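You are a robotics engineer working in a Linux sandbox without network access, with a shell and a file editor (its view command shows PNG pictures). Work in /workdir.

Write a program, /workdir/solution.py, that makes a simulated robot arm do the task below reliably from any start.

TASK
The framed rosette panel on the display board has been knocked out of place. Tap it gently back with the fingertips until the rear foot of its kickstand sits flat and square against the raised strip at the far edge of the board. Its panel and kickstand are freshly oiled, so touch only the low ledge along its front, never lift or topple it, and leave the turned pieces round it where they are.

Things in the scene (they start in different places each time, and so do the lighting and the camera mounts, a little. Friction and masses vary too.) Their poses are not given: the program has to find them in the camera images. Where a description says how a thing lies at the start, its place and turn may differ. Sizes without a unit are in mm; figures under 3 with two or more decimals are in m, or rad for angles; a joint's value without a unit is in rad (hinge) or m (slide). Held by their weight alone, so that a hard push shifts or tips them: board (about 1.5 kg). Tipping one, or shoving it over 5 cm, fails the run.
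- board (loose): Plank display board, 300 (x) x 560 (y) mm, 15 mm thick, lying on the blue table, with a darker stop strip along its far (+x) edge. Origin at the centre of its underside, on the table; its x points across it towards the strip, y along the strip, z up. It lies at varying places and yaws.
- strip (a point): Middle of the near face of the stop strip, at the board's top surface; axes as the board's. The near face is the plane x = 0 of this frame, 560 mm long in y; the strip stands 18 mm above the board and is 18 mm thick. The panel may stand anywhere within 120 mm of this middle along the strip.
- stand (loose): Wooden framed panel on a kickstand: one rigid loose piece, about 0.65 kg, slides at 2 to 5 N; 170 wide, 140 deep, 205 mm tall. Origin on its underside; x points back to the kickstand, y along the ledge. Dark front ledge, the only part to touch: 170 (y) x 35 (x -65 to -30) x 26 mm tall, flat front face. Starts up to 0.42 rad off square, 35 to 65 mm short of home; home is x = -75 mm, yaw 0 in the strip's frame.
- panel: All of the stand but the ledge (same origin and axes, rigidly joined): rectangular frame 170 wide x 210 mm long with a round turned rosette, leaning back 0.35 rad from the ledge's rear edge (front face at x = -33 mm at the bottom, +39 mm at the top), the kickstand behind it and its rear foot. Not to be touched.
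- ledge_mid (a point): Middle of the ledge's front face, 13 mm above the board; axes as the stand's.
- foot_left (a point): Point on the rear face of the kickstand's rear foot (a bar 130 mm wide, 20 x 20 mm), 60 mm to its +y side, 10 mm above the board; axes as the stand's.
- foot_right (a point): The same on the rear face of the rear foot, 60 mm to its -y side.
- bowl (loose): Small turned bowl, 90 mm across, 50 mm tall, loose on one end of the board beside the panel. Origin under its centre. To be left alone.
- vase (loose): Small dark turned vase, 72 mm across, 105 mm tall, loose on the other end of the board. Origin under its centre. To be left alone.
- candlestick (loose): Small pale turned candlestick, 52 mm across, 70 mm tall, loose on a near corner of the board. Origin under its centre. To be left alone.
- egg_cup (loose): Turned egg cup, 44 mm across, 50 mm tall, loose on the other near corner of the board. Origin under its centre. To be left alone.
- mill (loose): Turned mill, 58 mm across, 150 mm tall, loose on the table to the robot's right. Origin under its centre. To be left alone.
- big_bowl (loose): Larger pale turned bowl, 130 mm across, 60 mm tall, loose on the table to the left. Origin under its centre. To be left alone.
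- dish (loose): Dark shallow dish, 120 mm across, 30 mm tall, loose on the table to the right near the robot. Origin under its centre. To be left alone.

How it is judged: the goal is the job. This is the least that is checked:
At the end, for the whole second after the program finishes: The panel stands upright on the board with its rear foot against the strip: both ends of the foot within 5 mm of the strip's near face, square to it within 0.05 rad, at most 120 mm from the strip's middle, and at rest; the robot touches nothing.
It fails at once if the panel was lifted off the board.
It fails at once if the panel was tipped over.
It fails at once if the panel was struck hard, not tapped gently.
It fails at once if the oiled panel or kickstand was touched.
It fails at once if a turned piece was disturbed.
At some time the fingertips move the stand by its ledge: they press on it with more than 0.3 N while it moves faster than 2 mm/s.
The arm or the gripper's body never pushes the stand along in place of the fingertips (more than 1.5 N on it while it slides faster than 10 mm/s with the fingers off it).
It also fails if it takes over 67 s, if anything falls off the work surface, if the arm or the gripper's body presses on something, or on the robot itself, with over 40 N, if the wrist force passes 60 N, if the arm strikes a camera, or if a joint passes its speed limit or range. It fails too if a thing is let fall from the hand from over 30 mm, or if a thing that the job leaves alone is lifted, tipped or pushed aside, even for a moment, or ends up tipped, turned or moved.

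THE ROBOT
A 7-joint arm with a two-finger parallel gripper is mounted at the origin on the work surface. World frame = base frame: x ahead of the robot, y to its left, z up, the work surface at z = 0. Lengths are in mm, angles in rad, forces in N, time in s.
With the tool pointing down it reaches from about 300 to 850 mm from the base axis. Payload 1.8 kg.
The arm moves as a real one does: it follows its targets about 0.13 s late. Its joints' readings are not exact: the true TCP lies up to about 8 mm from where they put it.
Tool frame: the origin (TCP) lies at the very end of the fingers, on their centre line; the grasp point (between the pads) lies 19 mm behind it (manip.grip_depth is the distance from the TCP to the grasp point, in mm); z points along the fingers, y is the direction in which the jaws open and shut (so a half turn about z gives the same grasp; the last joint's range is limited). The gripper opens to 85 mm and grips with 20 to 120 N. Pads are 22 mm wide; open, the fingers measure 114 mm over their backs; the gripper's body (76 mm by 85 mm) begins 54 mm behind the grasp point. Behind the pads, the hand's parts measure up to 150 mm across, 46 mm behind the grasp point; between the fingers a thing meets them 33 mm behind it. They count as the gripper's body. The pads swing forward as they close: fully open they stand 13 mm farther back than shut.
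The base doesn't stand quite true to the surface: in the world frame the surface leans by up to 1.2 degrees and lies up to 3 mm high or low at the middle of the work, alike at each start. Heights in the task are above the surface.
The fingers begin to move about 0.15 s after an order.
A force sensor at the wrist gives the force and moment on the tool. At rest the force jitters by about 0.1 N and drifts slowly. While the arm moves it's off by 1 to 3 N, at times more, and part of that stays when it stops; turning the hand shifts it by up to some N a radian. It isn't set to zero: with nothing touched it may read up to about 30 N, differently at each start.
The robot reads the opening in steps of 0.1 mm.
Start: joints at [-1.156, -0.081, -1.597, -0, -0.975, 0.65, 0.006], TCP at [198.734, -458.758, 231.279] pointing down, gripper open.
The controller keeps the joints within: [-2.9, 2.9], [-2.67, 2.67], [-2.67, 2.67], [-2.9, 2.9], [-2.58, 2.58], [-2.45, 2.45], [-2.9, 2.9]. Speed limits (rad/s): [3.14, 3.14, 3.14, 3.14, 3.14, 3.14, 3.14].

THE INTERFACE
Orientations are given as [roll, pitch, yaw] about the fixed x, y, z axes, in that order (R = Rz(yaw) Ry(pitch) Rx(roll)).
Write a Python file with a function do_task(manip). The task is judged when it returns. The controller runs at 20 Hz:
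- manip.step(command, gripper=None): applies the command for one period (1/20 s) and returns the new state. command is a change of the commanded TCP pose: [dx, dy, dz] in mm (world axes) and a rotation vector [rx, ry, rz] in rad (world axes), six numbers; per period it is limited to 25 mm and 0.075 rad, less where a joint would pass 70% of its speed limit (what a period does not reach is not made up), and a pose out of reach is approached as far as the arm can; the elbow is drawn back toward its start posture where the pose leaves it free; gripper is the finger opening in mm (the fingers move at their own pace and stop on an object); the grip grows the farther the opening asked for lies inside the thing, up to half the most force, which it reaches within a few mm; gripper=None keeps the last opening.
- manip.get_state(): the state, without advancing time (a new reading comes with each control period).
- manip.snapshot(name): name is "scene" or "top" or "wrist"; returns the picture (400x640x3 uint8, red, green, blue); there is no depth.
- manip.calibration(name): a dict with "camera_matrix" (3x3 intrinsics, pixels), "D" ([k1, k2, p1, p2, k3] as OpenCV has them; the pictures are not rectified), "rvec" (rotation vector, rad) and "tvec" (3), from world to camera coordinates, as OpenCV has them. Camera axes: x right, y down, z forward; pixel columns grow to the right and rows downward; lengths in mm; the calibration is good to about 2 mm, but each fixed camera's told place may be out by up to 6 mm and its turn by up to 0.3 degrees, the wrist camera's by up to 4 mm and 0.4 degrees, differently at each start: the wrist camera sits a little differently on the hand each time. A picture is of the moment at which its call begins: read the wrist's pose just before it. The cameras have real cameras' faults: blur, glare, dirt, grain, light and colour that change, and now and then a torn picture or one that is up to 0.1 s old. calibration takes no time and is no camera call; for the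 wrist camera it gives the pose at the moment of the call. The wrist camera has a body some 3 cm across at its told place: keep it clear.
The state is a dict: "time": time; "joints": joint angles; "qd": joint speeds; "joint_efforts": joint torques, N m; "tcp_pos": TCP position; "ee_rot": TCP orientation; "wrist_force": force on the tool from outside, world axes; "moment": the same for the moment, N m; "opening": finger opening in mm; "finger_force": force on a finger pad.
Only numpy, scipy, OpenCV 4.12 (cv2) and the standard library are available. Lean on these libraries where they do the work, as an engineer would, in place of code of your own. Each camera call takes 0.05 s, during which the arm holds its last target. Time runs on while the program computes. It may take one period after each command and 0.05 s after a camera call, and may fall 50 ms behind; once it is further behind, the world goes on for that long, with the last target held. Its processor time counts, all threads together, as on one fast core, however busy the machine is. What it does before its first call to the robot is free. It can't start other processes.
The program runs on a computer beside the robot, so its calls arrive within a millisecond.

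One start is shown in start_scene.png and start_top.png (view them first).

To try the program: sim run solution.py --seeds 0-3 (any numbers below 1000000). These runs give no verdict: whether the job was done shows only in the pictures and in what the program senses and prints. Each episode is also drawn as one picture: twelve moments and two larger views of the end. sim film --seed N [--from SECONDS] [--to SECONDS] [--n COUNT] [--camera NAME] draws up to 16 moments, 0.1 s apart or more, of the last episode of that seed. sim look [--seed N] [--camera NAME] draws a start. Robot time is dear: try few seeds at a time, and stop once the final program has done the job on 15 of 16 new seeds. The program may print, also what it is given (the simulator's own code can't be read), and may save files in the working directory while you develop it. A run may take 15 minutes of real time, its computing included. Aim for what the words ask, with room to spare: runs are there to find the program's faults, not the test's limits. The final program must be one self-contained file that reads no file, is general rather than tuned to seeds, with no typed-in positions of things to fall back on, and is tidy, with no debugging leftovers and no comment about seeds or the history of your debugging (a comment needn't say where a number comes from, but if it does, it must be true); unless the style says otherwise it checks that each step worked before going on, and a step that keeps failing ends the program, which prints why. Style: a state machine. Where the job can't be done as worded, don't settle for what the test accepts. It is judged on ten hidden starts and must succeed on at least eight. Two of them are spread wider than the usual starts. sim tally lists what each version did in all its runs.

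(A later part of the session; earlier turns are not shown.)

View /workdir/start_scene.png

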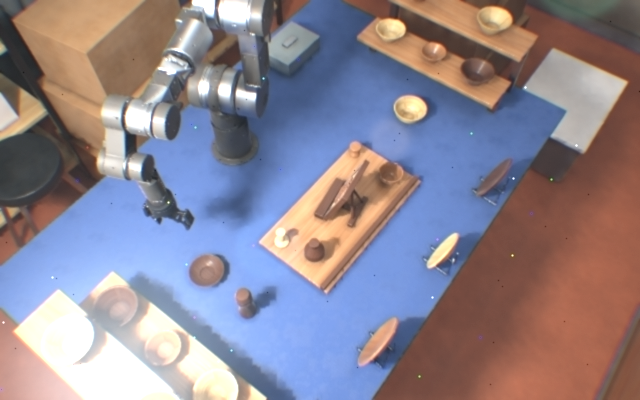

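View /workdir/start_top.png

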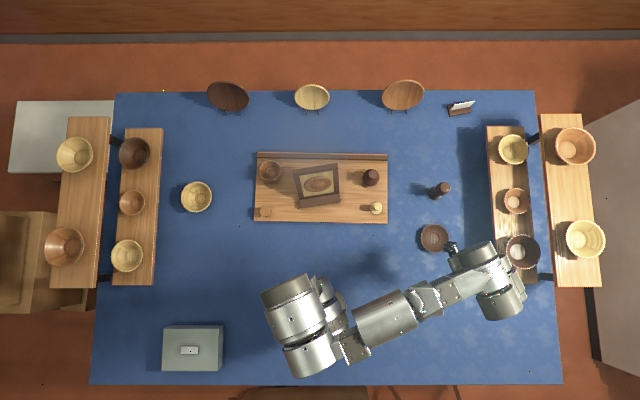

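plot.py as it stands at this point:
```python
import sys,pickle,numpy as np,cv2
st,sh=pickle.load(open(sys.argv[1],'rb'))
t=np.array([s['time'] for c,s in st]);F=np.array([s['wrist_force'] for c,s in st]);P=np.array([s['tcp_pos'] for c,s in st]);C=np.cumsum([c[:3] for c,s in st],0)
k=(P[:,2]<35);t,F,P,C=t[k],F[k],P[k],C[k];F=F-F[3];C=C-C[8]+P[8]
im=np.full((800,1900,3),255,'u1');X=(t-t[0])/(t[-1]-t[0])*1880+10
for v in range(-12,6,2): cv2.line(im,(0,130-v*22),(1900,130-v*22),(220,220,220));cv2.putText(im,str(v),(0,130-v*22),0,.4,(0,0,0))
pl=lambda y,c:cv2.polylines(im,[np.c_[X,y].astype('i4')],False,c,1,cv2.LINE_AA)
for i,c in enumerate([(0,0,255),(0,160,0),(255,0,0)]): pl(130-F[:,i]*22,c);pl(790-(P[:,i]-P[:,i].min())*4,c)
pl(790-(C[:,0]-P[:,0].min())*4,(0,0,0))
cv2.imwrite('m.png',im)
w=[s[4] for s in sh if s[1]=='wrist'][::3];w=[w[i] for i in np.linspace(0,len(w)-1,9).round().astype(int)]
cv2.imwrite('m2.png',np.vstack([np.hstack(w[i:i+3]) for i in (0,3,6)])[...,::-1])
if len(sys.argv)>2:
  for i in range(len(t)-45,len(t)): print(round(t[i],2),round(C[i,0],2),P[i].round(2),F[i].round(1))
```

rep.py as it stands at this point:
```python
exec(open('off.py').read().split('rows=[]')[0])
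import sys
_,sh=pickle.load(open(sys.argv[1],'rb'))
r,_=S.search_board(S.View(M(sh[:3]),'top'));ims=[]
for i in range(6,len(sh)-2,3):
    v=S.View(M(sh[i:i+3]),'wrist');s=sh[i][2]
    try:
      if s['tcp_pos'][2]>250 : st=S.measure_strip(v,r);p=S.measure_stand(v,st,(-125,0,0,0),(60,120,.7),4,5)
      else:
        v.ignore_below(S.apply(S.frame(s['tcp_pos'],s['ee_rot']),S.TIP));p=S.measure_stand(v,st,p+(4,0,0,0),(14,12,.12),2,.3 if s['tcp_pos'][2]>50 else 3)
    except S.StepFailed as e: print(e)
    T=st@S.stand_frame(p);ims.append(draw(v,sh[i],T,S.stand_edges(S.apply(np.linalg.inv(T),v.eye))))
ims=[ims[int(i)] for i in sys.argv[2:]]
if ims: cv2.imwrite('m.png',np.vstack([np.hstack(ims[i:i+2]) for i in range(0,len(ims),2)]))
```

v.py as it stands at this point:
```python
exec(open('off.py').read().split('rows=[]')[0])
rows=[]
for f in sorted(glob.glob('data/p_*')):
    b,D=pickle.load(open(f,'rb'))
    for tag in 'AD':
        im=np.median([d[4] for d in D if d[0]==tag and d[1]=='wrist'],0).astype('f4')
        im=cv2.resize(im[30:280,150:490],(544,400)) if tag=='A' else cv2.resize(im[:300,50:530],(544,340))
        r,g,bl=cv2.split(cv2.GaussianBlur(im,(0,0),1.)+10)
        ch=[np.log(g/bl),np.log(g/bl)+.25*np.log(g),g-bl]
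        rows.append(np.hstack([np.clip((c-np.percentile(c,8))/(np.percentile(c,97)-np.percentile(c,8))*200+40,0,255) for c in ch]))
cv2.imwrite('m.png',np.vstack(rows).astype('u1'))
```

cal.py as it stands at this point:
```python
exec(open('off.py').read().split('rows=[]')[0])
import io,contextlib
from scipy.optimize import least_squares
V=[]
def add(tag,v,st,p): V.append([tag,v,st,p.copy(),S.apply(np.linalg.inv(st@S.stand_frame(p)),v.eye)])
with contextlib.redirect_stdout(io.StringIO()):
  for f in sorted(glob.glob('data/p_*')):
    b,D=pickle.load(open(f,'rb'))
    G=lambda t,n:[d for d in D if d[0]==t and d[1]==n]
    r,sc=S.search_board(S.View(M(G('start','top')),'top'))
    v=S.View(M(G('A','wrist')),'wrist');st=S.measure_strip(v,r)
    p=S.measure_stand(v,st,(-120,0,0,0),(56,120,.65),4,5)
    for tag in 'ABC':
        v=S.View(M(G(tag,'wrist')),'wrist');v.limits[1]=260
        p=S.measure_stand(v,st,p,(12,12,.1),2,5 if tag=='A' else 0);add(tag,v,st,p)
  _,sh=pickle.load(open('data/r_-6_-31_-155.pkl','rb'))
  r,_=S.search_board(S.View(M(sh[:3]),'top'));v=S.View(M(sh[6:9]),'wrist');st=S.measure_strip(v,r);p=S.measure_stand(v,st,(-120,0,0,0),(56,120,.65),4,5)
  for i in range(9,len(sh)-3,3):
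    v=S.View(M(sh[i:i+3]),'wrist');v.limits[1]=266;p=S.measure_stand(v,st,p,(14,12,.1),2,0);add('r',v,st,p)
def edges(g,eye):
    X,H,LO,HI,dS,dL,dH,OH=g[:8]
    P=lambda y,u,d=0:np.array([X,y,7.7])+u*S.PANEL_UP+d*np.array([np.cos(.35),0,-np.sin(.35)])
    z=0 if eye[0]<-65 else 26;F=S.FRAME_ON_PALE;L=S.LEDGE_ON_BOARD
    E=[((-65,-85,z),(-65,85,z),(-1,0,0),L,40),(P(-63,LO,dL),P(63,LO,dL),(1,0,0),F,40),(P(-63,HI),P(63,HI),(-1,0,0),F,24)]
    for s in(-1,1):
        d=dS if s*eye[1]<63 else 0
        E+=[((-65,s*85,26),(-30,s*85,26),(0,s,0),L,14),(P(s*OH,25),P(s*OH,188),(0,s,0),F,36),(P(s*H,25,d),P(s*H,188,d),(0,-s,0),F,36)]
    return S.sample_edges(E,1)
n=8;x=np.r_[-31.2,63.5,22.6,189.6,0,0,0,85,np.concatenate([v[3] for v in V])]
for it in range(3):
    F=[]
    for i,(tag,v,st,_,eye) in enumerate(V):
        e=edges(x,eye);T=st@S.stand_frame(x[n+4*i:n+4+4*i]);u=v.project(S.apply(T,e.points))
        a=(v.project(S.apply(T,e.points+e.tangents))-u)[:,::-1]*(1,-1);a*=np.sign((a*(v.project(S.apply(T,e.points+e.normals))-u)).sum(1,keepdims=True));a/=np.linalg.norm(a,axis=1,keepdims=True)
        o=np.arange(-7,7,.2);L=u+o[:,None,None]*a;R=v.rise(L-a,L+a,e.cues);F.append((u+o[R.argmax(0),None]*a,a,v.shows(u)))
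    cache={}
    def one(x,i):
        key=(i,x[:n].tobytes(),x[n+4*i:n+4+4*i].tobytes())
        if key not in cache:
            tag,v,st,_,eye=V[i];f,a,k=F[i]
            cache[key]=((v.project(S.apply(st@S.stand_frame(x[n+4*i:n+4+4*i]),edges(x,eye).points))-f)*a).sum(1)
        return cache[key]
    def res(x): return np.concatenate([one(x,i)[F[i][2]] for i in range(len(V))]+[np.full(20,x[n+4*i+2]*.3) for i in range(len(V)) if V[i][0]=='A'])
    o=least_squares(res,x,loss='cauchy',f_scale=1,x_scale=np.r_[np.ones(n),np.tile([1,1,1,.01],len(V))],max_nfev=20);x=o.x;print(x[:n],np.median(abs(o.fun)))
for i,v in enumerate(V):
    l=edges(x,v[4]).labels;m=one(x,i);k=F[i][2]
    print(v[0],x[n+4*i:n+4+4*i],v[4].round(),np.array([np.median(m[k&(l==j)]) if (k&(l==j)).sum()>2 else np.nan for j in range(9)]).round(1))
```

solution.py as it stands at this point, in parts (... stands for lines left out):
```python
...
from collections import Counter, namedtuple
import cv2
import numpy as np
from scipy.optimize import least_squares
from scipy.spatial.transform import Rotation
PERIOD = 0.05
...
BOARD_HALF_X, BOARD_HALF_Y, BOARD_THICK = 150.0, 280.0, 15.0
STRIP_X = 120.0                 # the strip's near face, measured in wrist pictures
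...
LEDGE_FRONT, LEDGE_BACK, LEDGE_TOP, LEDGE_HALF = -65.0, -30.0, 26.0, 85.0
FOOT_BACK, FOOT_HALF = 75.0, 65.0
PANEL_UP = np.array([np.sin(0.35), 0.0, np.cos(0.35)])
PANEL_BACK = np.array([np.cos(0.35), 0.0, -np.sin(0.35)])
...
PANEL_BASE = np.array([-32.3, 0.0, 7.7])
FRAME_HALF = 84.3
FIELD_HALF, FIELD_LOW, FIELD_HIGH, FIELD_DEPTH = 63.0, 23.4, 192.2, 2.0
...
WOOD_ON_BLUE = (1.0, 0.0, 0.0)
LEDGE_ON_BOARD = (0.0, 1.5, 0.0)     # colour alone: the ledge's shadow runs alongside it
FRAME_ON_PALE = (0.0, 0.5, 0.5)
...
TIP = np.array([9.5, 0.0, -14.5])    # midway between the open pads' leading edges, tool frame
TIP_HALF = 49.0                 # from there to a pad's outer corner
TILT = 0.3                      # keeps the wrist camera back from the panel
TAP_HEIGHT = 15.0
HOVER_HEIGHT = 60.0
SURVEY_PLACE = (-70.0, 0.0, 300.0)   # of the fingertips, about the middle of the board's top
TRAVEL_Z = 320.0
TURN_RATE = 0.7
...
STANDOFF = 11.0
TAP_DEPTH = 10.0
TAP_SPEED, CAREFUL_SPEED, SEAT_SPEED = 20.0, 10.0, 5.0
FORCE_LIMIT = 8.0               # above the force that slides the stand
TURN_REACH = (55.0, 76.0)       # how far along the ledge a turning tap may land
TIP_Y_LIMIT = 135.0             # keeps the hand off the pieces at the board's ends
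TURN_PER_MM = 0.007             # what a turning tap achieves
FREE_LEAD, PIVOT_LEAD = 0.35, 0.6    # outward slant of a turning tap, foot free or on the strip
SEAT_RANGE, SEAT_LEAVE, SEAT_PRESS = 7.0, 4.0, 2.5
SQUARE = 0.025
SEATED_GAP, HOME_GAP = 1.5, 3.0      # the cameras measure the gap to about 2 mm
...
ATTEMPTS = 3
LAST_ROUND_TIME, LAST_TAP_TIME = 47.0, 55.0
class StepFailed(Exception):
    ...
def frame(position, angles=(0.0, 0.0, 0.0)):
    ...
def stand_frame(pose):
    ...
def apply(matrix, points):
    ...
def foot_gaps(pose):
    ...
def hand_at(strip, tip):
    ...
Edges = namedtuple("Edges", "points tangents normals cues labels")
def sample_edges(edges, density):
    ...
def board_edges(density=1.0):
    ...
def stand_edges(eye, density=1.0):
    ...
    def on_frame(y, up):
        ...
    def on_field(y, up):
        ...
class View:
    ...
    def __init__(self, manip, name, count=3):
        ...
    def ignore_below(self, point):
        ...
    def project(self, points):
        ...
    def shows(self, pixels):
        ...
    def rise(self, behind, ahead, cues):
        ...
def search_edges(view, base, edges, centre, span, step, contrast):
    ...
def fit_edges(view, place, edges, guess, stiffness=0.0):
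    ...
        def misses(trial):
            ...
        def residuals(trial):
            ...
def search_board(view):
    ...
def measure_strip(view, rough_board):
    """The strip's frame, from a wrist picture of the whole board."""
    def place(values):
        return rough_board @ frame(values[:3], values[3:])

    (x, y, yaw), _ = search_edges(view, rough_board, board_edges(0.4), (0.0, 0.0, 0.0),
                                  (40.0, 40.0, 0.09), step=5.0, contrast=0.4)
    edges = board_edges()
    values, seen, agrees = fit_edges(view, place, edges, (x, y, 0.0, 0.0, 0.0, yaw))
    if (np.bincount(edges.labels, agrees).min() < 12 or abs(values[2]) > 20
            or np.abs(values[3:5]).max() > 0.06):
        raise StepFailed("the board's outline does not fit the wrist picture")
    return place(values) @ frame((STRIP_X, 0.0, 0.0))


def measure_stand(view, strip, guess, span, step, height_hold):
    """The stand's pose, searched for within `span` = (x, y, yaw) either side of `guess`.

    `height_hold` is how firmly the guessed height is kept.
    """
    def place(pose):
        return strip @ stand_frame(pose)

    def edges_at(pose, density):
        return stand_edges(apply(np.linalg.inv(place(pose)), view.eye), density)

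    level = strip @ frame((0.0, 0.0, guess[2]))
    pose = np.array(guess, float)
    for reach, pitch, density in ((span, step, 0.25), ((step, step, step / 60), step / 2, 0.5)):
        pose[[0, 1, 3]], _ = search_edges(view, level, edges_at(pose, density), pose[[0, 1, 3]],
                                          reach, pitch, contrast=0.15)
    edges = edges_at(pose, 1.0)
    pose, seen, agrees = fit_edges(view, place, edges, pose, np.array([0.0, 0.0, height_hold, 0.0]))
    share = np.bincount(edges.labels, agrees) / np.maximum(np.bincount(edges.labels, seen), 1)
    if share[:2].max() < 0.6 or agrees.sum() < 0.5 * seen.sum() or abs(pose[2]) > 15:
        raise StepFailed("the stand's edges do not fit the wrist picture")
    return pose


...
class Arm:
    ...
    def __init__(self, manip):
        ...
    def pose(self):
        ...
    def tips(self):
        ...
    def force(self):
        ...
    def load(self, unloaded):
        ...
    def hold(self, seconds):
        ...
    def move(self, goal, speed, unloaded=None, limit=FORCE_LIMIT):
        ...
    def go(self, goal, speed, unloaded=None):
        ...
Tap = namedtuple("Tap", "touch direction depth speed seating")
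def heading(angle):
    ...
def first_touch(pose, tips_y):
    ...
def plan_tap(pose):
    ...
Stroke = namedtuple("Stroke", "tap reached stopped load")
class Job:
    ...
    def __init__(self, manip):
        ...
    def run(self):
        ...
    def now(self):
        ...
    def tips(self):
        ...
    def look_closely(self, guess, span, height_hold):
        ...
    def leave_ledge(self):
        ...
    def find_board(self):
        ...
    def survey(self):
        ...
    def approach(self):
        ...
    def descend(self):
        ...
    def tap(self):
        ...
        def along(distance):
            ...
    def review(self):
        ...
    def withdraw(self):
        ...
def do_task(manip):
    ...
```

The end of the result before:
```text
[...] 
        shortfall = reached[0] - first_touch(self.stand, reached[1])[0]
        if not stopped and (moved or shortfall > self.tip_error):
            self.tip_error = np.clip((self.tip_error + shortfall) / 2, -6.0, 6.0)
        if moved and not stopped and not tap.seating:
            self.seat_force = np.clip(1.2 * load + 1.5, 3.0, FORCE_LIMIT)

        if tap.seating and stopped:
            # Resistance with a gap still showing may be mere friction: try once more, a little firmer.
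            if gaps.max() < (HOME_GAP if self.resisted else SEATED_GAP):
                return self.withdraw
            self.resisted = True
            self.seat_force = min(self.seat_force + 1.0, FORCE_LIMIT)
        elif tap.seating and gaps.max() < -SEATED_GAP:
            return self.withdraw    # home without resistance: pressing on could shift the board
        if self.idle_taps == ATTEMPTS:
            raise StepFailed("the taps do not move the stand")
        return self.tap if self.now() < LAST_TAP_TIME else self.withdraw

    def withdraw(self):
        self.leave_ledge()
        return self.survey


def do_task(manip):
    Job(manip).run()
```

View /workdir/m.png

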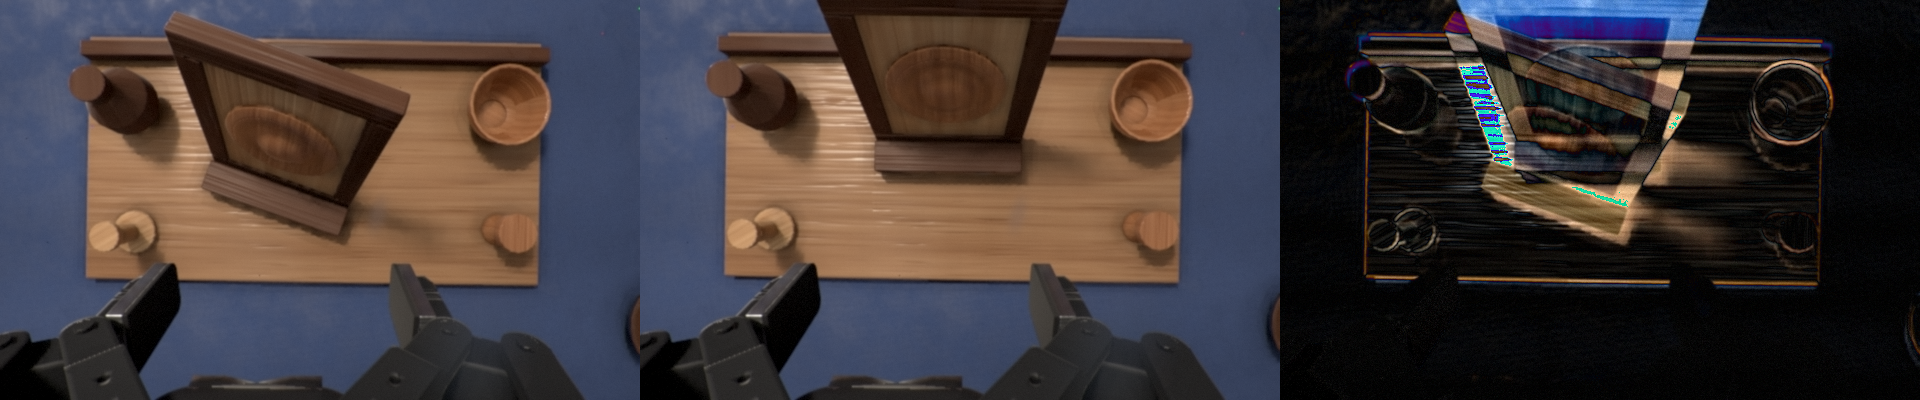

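```bash
cd /workdir; sed -i 's/values, seen, agrees = fit_edges(view, place, edges, (x, y/values, _, agrees = fit_edges(view, place, edges, (x, y/' solution.py; sim run solution.py --seeds 100-103
```

```text
seed 100: ran (31.98 s, 2.03 s of it while the program computed)
  peaks (forces smoothed over 0.04 s; joint_speed as a share of its limit): {'wrist_N': 4.76, 'joint_speed': 0.27}
  printed:
    6.5 s: foot's ends 63.1 and 19.7 mm from the strip, 0.341 rad off square, 5 mm from its middle
    30.7 s: foot's ends -0.6 and 0.2 mm from the strip, -0.006 rad off square, 6 mm from its middle
    The panel is home.
seed 101: ran (33.5 s, 1.95 s of it while the program computed)
  peaks (forces smoothed over 0.04 s; joint_speed as a share of its limit): {'wrist_N': 8.76, 'joint_speed': 0.21}
  printed:
    6.4 s: foot's ends 49.8 and 64.4 mm from the strip, -0.113 rad off square, 25 mm from its middle
    32.2 s: foot's ends 0.2 and 0.3 mm from the strip, -0.001 rad off square, 27 mm from its middle
    The panel is home.
seed 102: ran (50.51 s, 3.01 s of it while the program computed)
  peaks (forces smoothed over 0.04 s; joint_speed as a share of its limit): {'wrist_N': 42.25, 'joint_speed': 0.31}
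  printed:
    6.6 s: foot's ends 49.2 and 42.5 mm from the strip, 0.052 rad off square, -2 mm from its middle
    review failed: the stand's edges do not fit the wrist picture
    16.0 s: foot's ends 49.8 and 42.6 mm from the strip, 0.055 rad off square, -2 mm from its middle
    review failed: the stand's edges do not fit the wrist picture
    27.7 s: foot's ends 49.1 and 42.3 mm from the strip, 0.052 rad off square, -2 mm from its middle
    49.2 s: foot's ends 0.4 and 0.9 mm from the strip, -0.004 rad off square, -5 mm from its middle
    The panel is home.
seed 103: ran (29.58 s, 2.08 s of it while the program computed)
  peaks (forces smoothed over 0.04 s; joint_speed as a share of its limit): {'wrist_N': 5.73, 'joint_speed': 0.12}
  printed:
    6.5 s: foot's ends 50.6 and 32.9 mm from the strip, 0.137 rad off square, -24 mm from its middle
    28.3 s: foot's ends -0.4 and 0.4 mm from the strip, -0.006 rad off square, -30 mm from its middle
    The panel is home.
seed 100 drawn, picture: /workdir/pics/film_13_100.png
seed 101 drawn, picture: /workdir/pics/film_13_101.png
seed 102 drawn, picture: /workdir/pics/film_13_102.png
seed 103 drawn, picture: /workdir/pics/film_13_103.png
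4 run
```

```bash
cd /workdir; sed -e 's/^    if share\[:2\]/    print("stand", round(agrees.sum() \/ seen.sum(), 2), share.round(1), pose.round(3))\n&/' solution.py > dev.py; (echo EXTRA=0; cat rec.py) >> dev.py; sim run dev.py --seeds 102
```

```text
seed 102: ran (44.98 s, 2.58 s of it while the program computed)
  peaks (forces smoothed over 0.04 s; joint_speed as a share of its limit): {'wrist_N': 42.64, 'joint_speed': 0.31}
  printed:
    stand 0.93 [0.6 1.  1.  1.  1.  1.  0.7 1.  1. ] [-121.209   -2.334   -0.161    0.055]
    6.6 s: foot's ends 49.9 and 42.8 mm from the strip, 0.055 rad off square, -2 mm from its middle
    stand 0.68 [0.4 1.  0.  0.  1.  0.9 0.  1.  0.9] [-124.499    0.231   -4.412    0.06 ]
    stand 0.66 [0.5 1.  0.  0.  1.  0.9 0.  1.  0.9] [-121.349   -1.421    0.281    0.06 ]
    stand 0.5 [0.5 0.5 0.  1.  1.  0.  0.  1.  0.2] [-103.495   -2.642    0.314    0.049]
    stand 0.5 [0.5 0.4 0.  0.9 1.  0.1 0.  1.  0.2] [-103.681   -2.786    0.3      0.049]
    stand 0.53 [0.6 0.4 0.  1.  1.  0.1 0.  1.  0.3] [-103.769   -2.886    0.275    0.05 ]
    review failed: the stand's edges do not fit the wrist picture
    stand 0.87 [0.4 0.7 1.  1.  1.  1.  0.8 1.  1. ] [-120.832   -2.083   -0.175    0.053]
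    16.9 s: foot's ends 49.4 and 42.5 mm from the strip, 0.053 rad off square, -2 mm from its middle
    stand 0.7 [0.1 0.8 0.  1.  1.  1.  0.4 1.  1. ] [-122.442    0.712    0.307    0.054]
    stand 0.72 [0.7 1.  0.  0.9 0.  0.  0.  1.  1. ] [-124.048   -3.218   -2.655    0.057]
    stand 0.58 [0.6 0.3 0.  1.  1.  0.8 0.  1.  0.9] [-116.141   -4.873   -2.712    0.009]
    stand 0.65 [0.7 0.9 0.  1.  1.  1.  0.  0.  0.1] [-116.738   -4.417   -2.675    0.02 ]
    stand 0.69 [0.6 1.  0.  0.  1.  0.8 1.  0.2 0. ] [-106.489   -2.839   -2.688    0.001]
    stand 0.71 [0.7 1.  0.  0.  1.  0.9 1.  0.  0. ] [-95.821  -2.552  -2.672   0.005]
    stand 0.71 [0.8 1.  0.  0.  1.  0.9 0.9 0.  0. ] [-85.434  -2.604  -2.719   0.012]
    stand 0.7 [0.6 1.  0.  0.  1.  0.9 0.9 0.  0. ] [-78.075  -2.315  -2.738   0.006]
    stand 0.7 [0.7 1.  0.  0.  1.  0.9 0.9 0.  0. ] [-78.071  -2.352  -2.768   0.005]
    stand 0.54 [0.5 0.2 0.  1.  1.  1.  0.  1.  1. ] [-75.947  -4.048  -2.696   0.008]
    stand 0.59 [0.5 0.4 0.  0.  1.  1.  1.  1.  1. ] [-76.12   -3.4    -2.658  -0.006]
    stand 0.67 [0.7 0.8 0.  0.  1.  0.9 0.9 0.  0.3] [-78.755  -2.265  -2.73    0.015]
    stand 0.63 [0.7 0.2 0.  1.  1.  1.  0.  1.  1. ] [-76.198  -4.136  -2.748   0.008]
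    stand 0.85 [0.2 0.9 0.  1.  1.  1.  0.9 1.  1. ] [-75.021  -4.364  -0.085  -0.   ]
    43.6 s: foot's ends 0.0 and 0.0 mm from the strip, -0.000 rad off square, -4 mm from its middle
    The panel is home.
    data/r_104_-76_-26.pkl
seed 102 drawn, picture: /workdir/pics/film_14_102.png
1 run
```

```bash
cd /workdir; python3 plot.py data/r_104_-76_-26.pkl; cp m.png m3.png;  python3 rep.py data/r_104_-76_-26.pkl 0 1 2 3 7 8 | grep -v ^stand
```

View /workdir/m.png

View /workdir/m3.png

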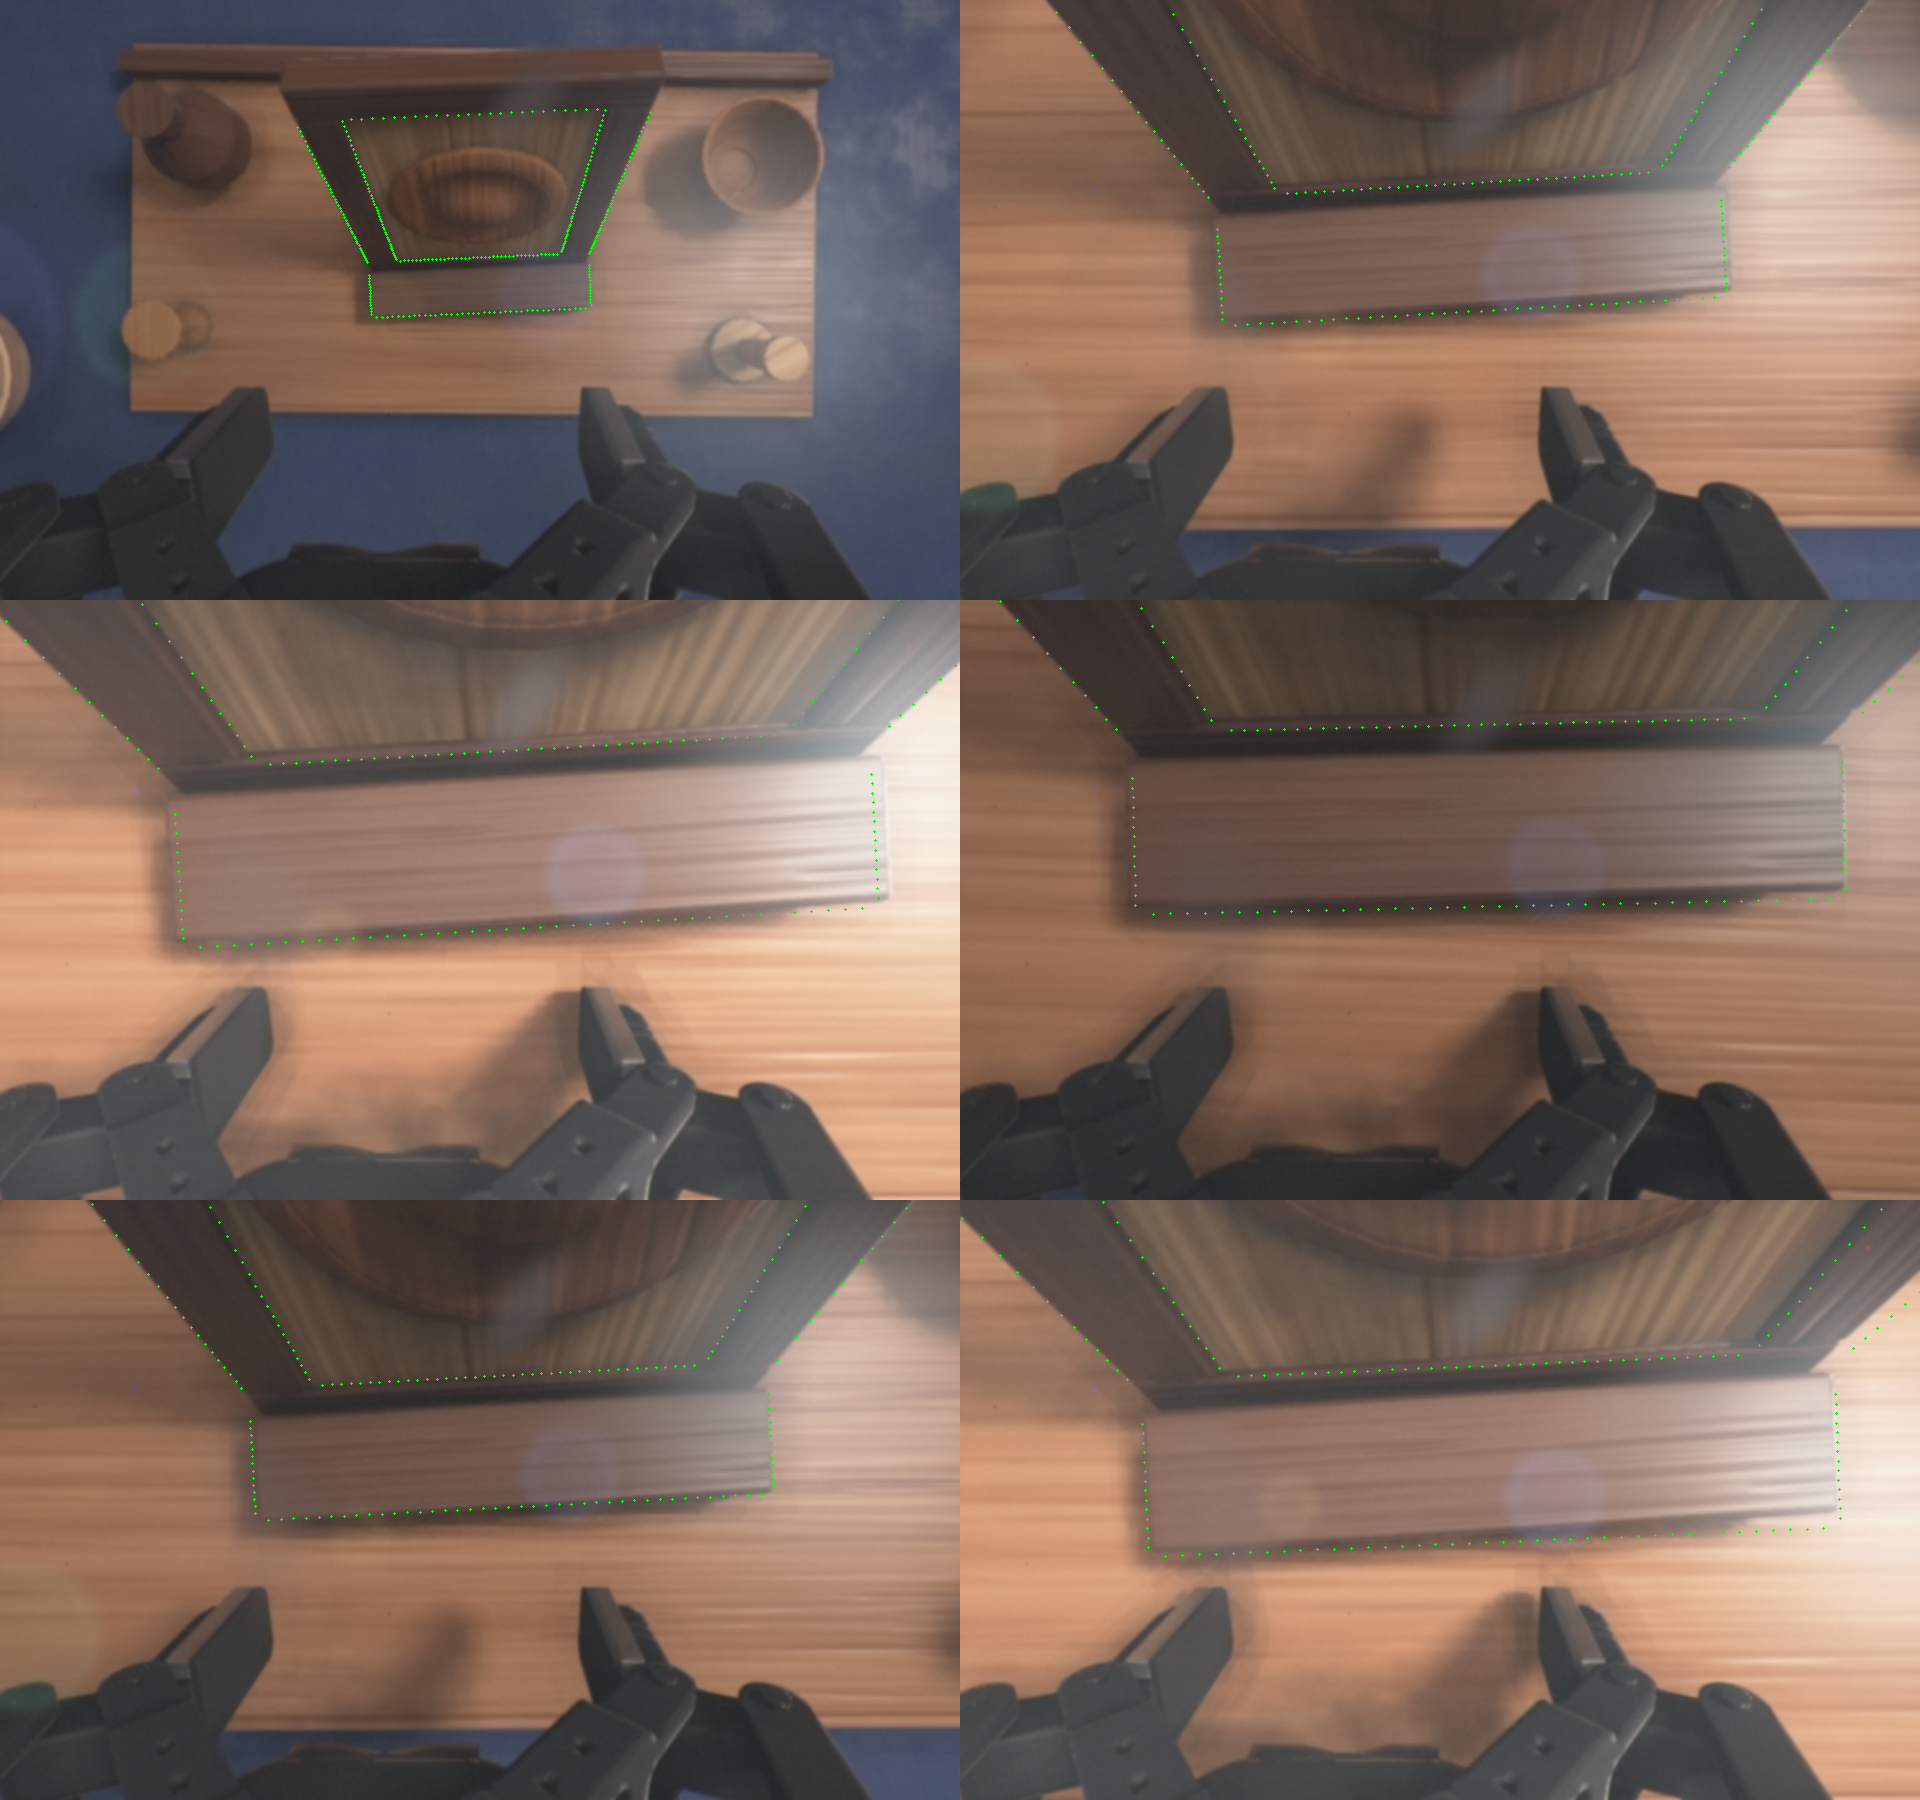

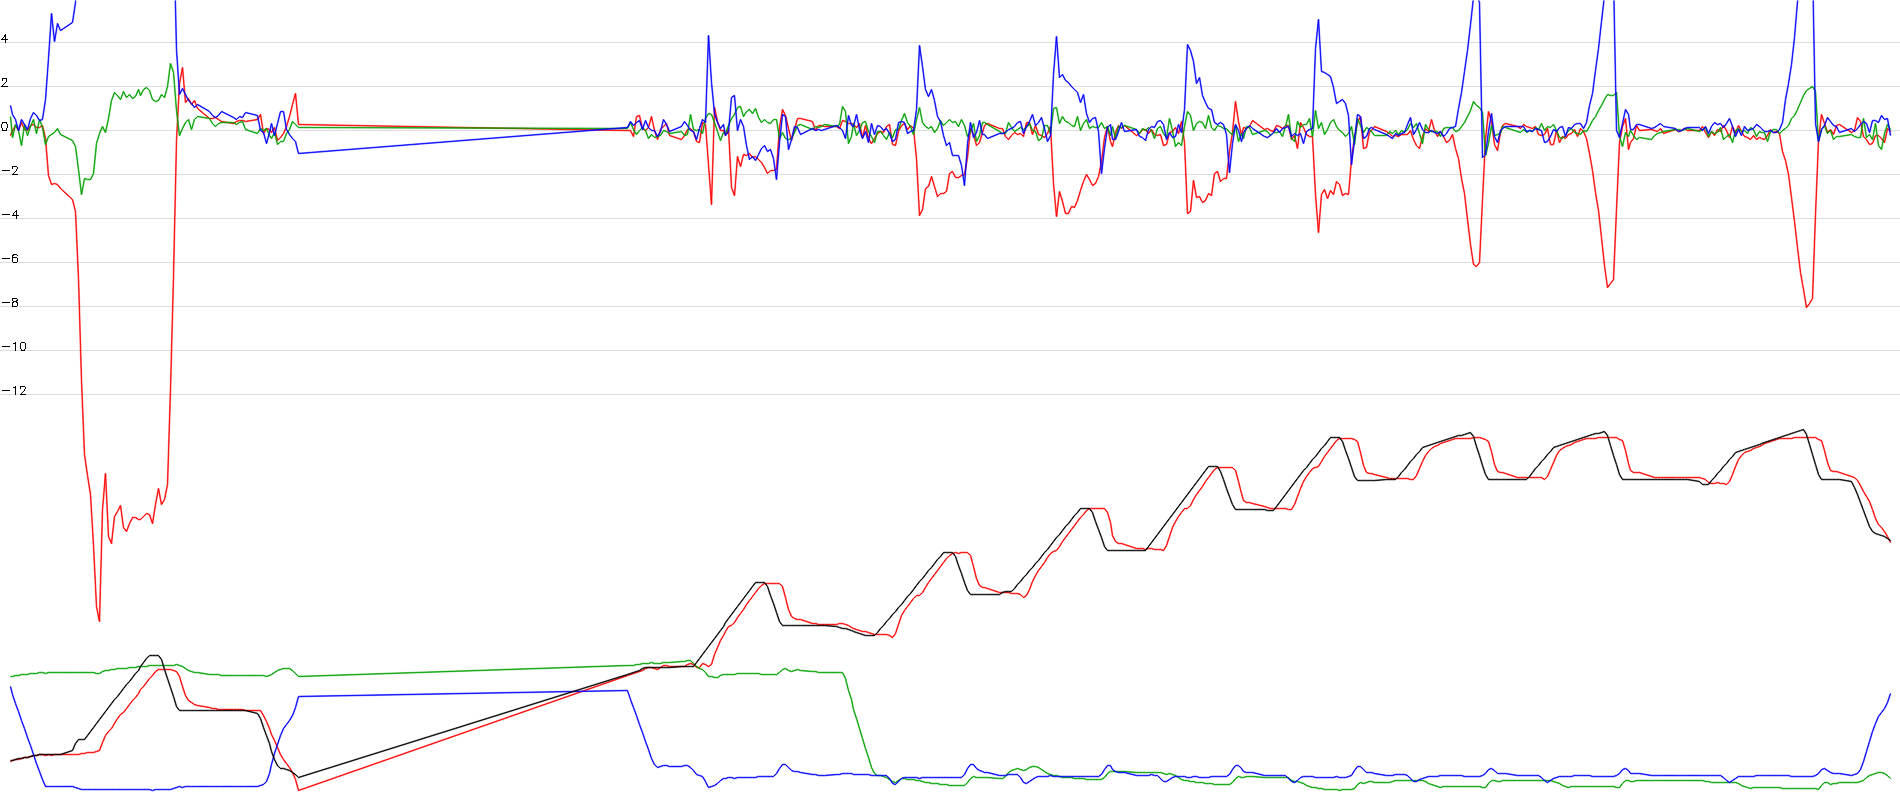

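```bash
cd /workdir; cat > v.py <<'E'
exec(open('off.py').read().split('rows=[]')[0])
rows=[]
for f,i in (('104_-76_-26',12),('104_-76_-26',-12),('-63_65_-17',33),('56_-14_50',30),('-6_-31_-155',12)):
    _,sh=pickle.load(open(f'data/r_{f}.pkl','rb'))
    im=np.median([d[4] for d in sh[i:i+3]],0).astype('f4')[:280]
    r,g,bl=cv2.split(cv2.GaussianBlur(im,(0,0),1.)+15);L=cv2.blur(g,(121,121))
    ch=[np.log(g/bl),(g-bl)/L]
    rows.append(np.hstack([im[...,::-1]]+[cv2.cvtColor(np.clip((c-np.percentile(c,2))/(np.percentile(c,98)-np.percentile(c,2))*230+15,0,255).astype('f4'),cv2.COLOR_GRAY2BGR) for c in ch]))
cv2.imwrite('m.png',np.vstack(rows).astype('u1'))
E
python3 v.py
```

View /workdir/m.png

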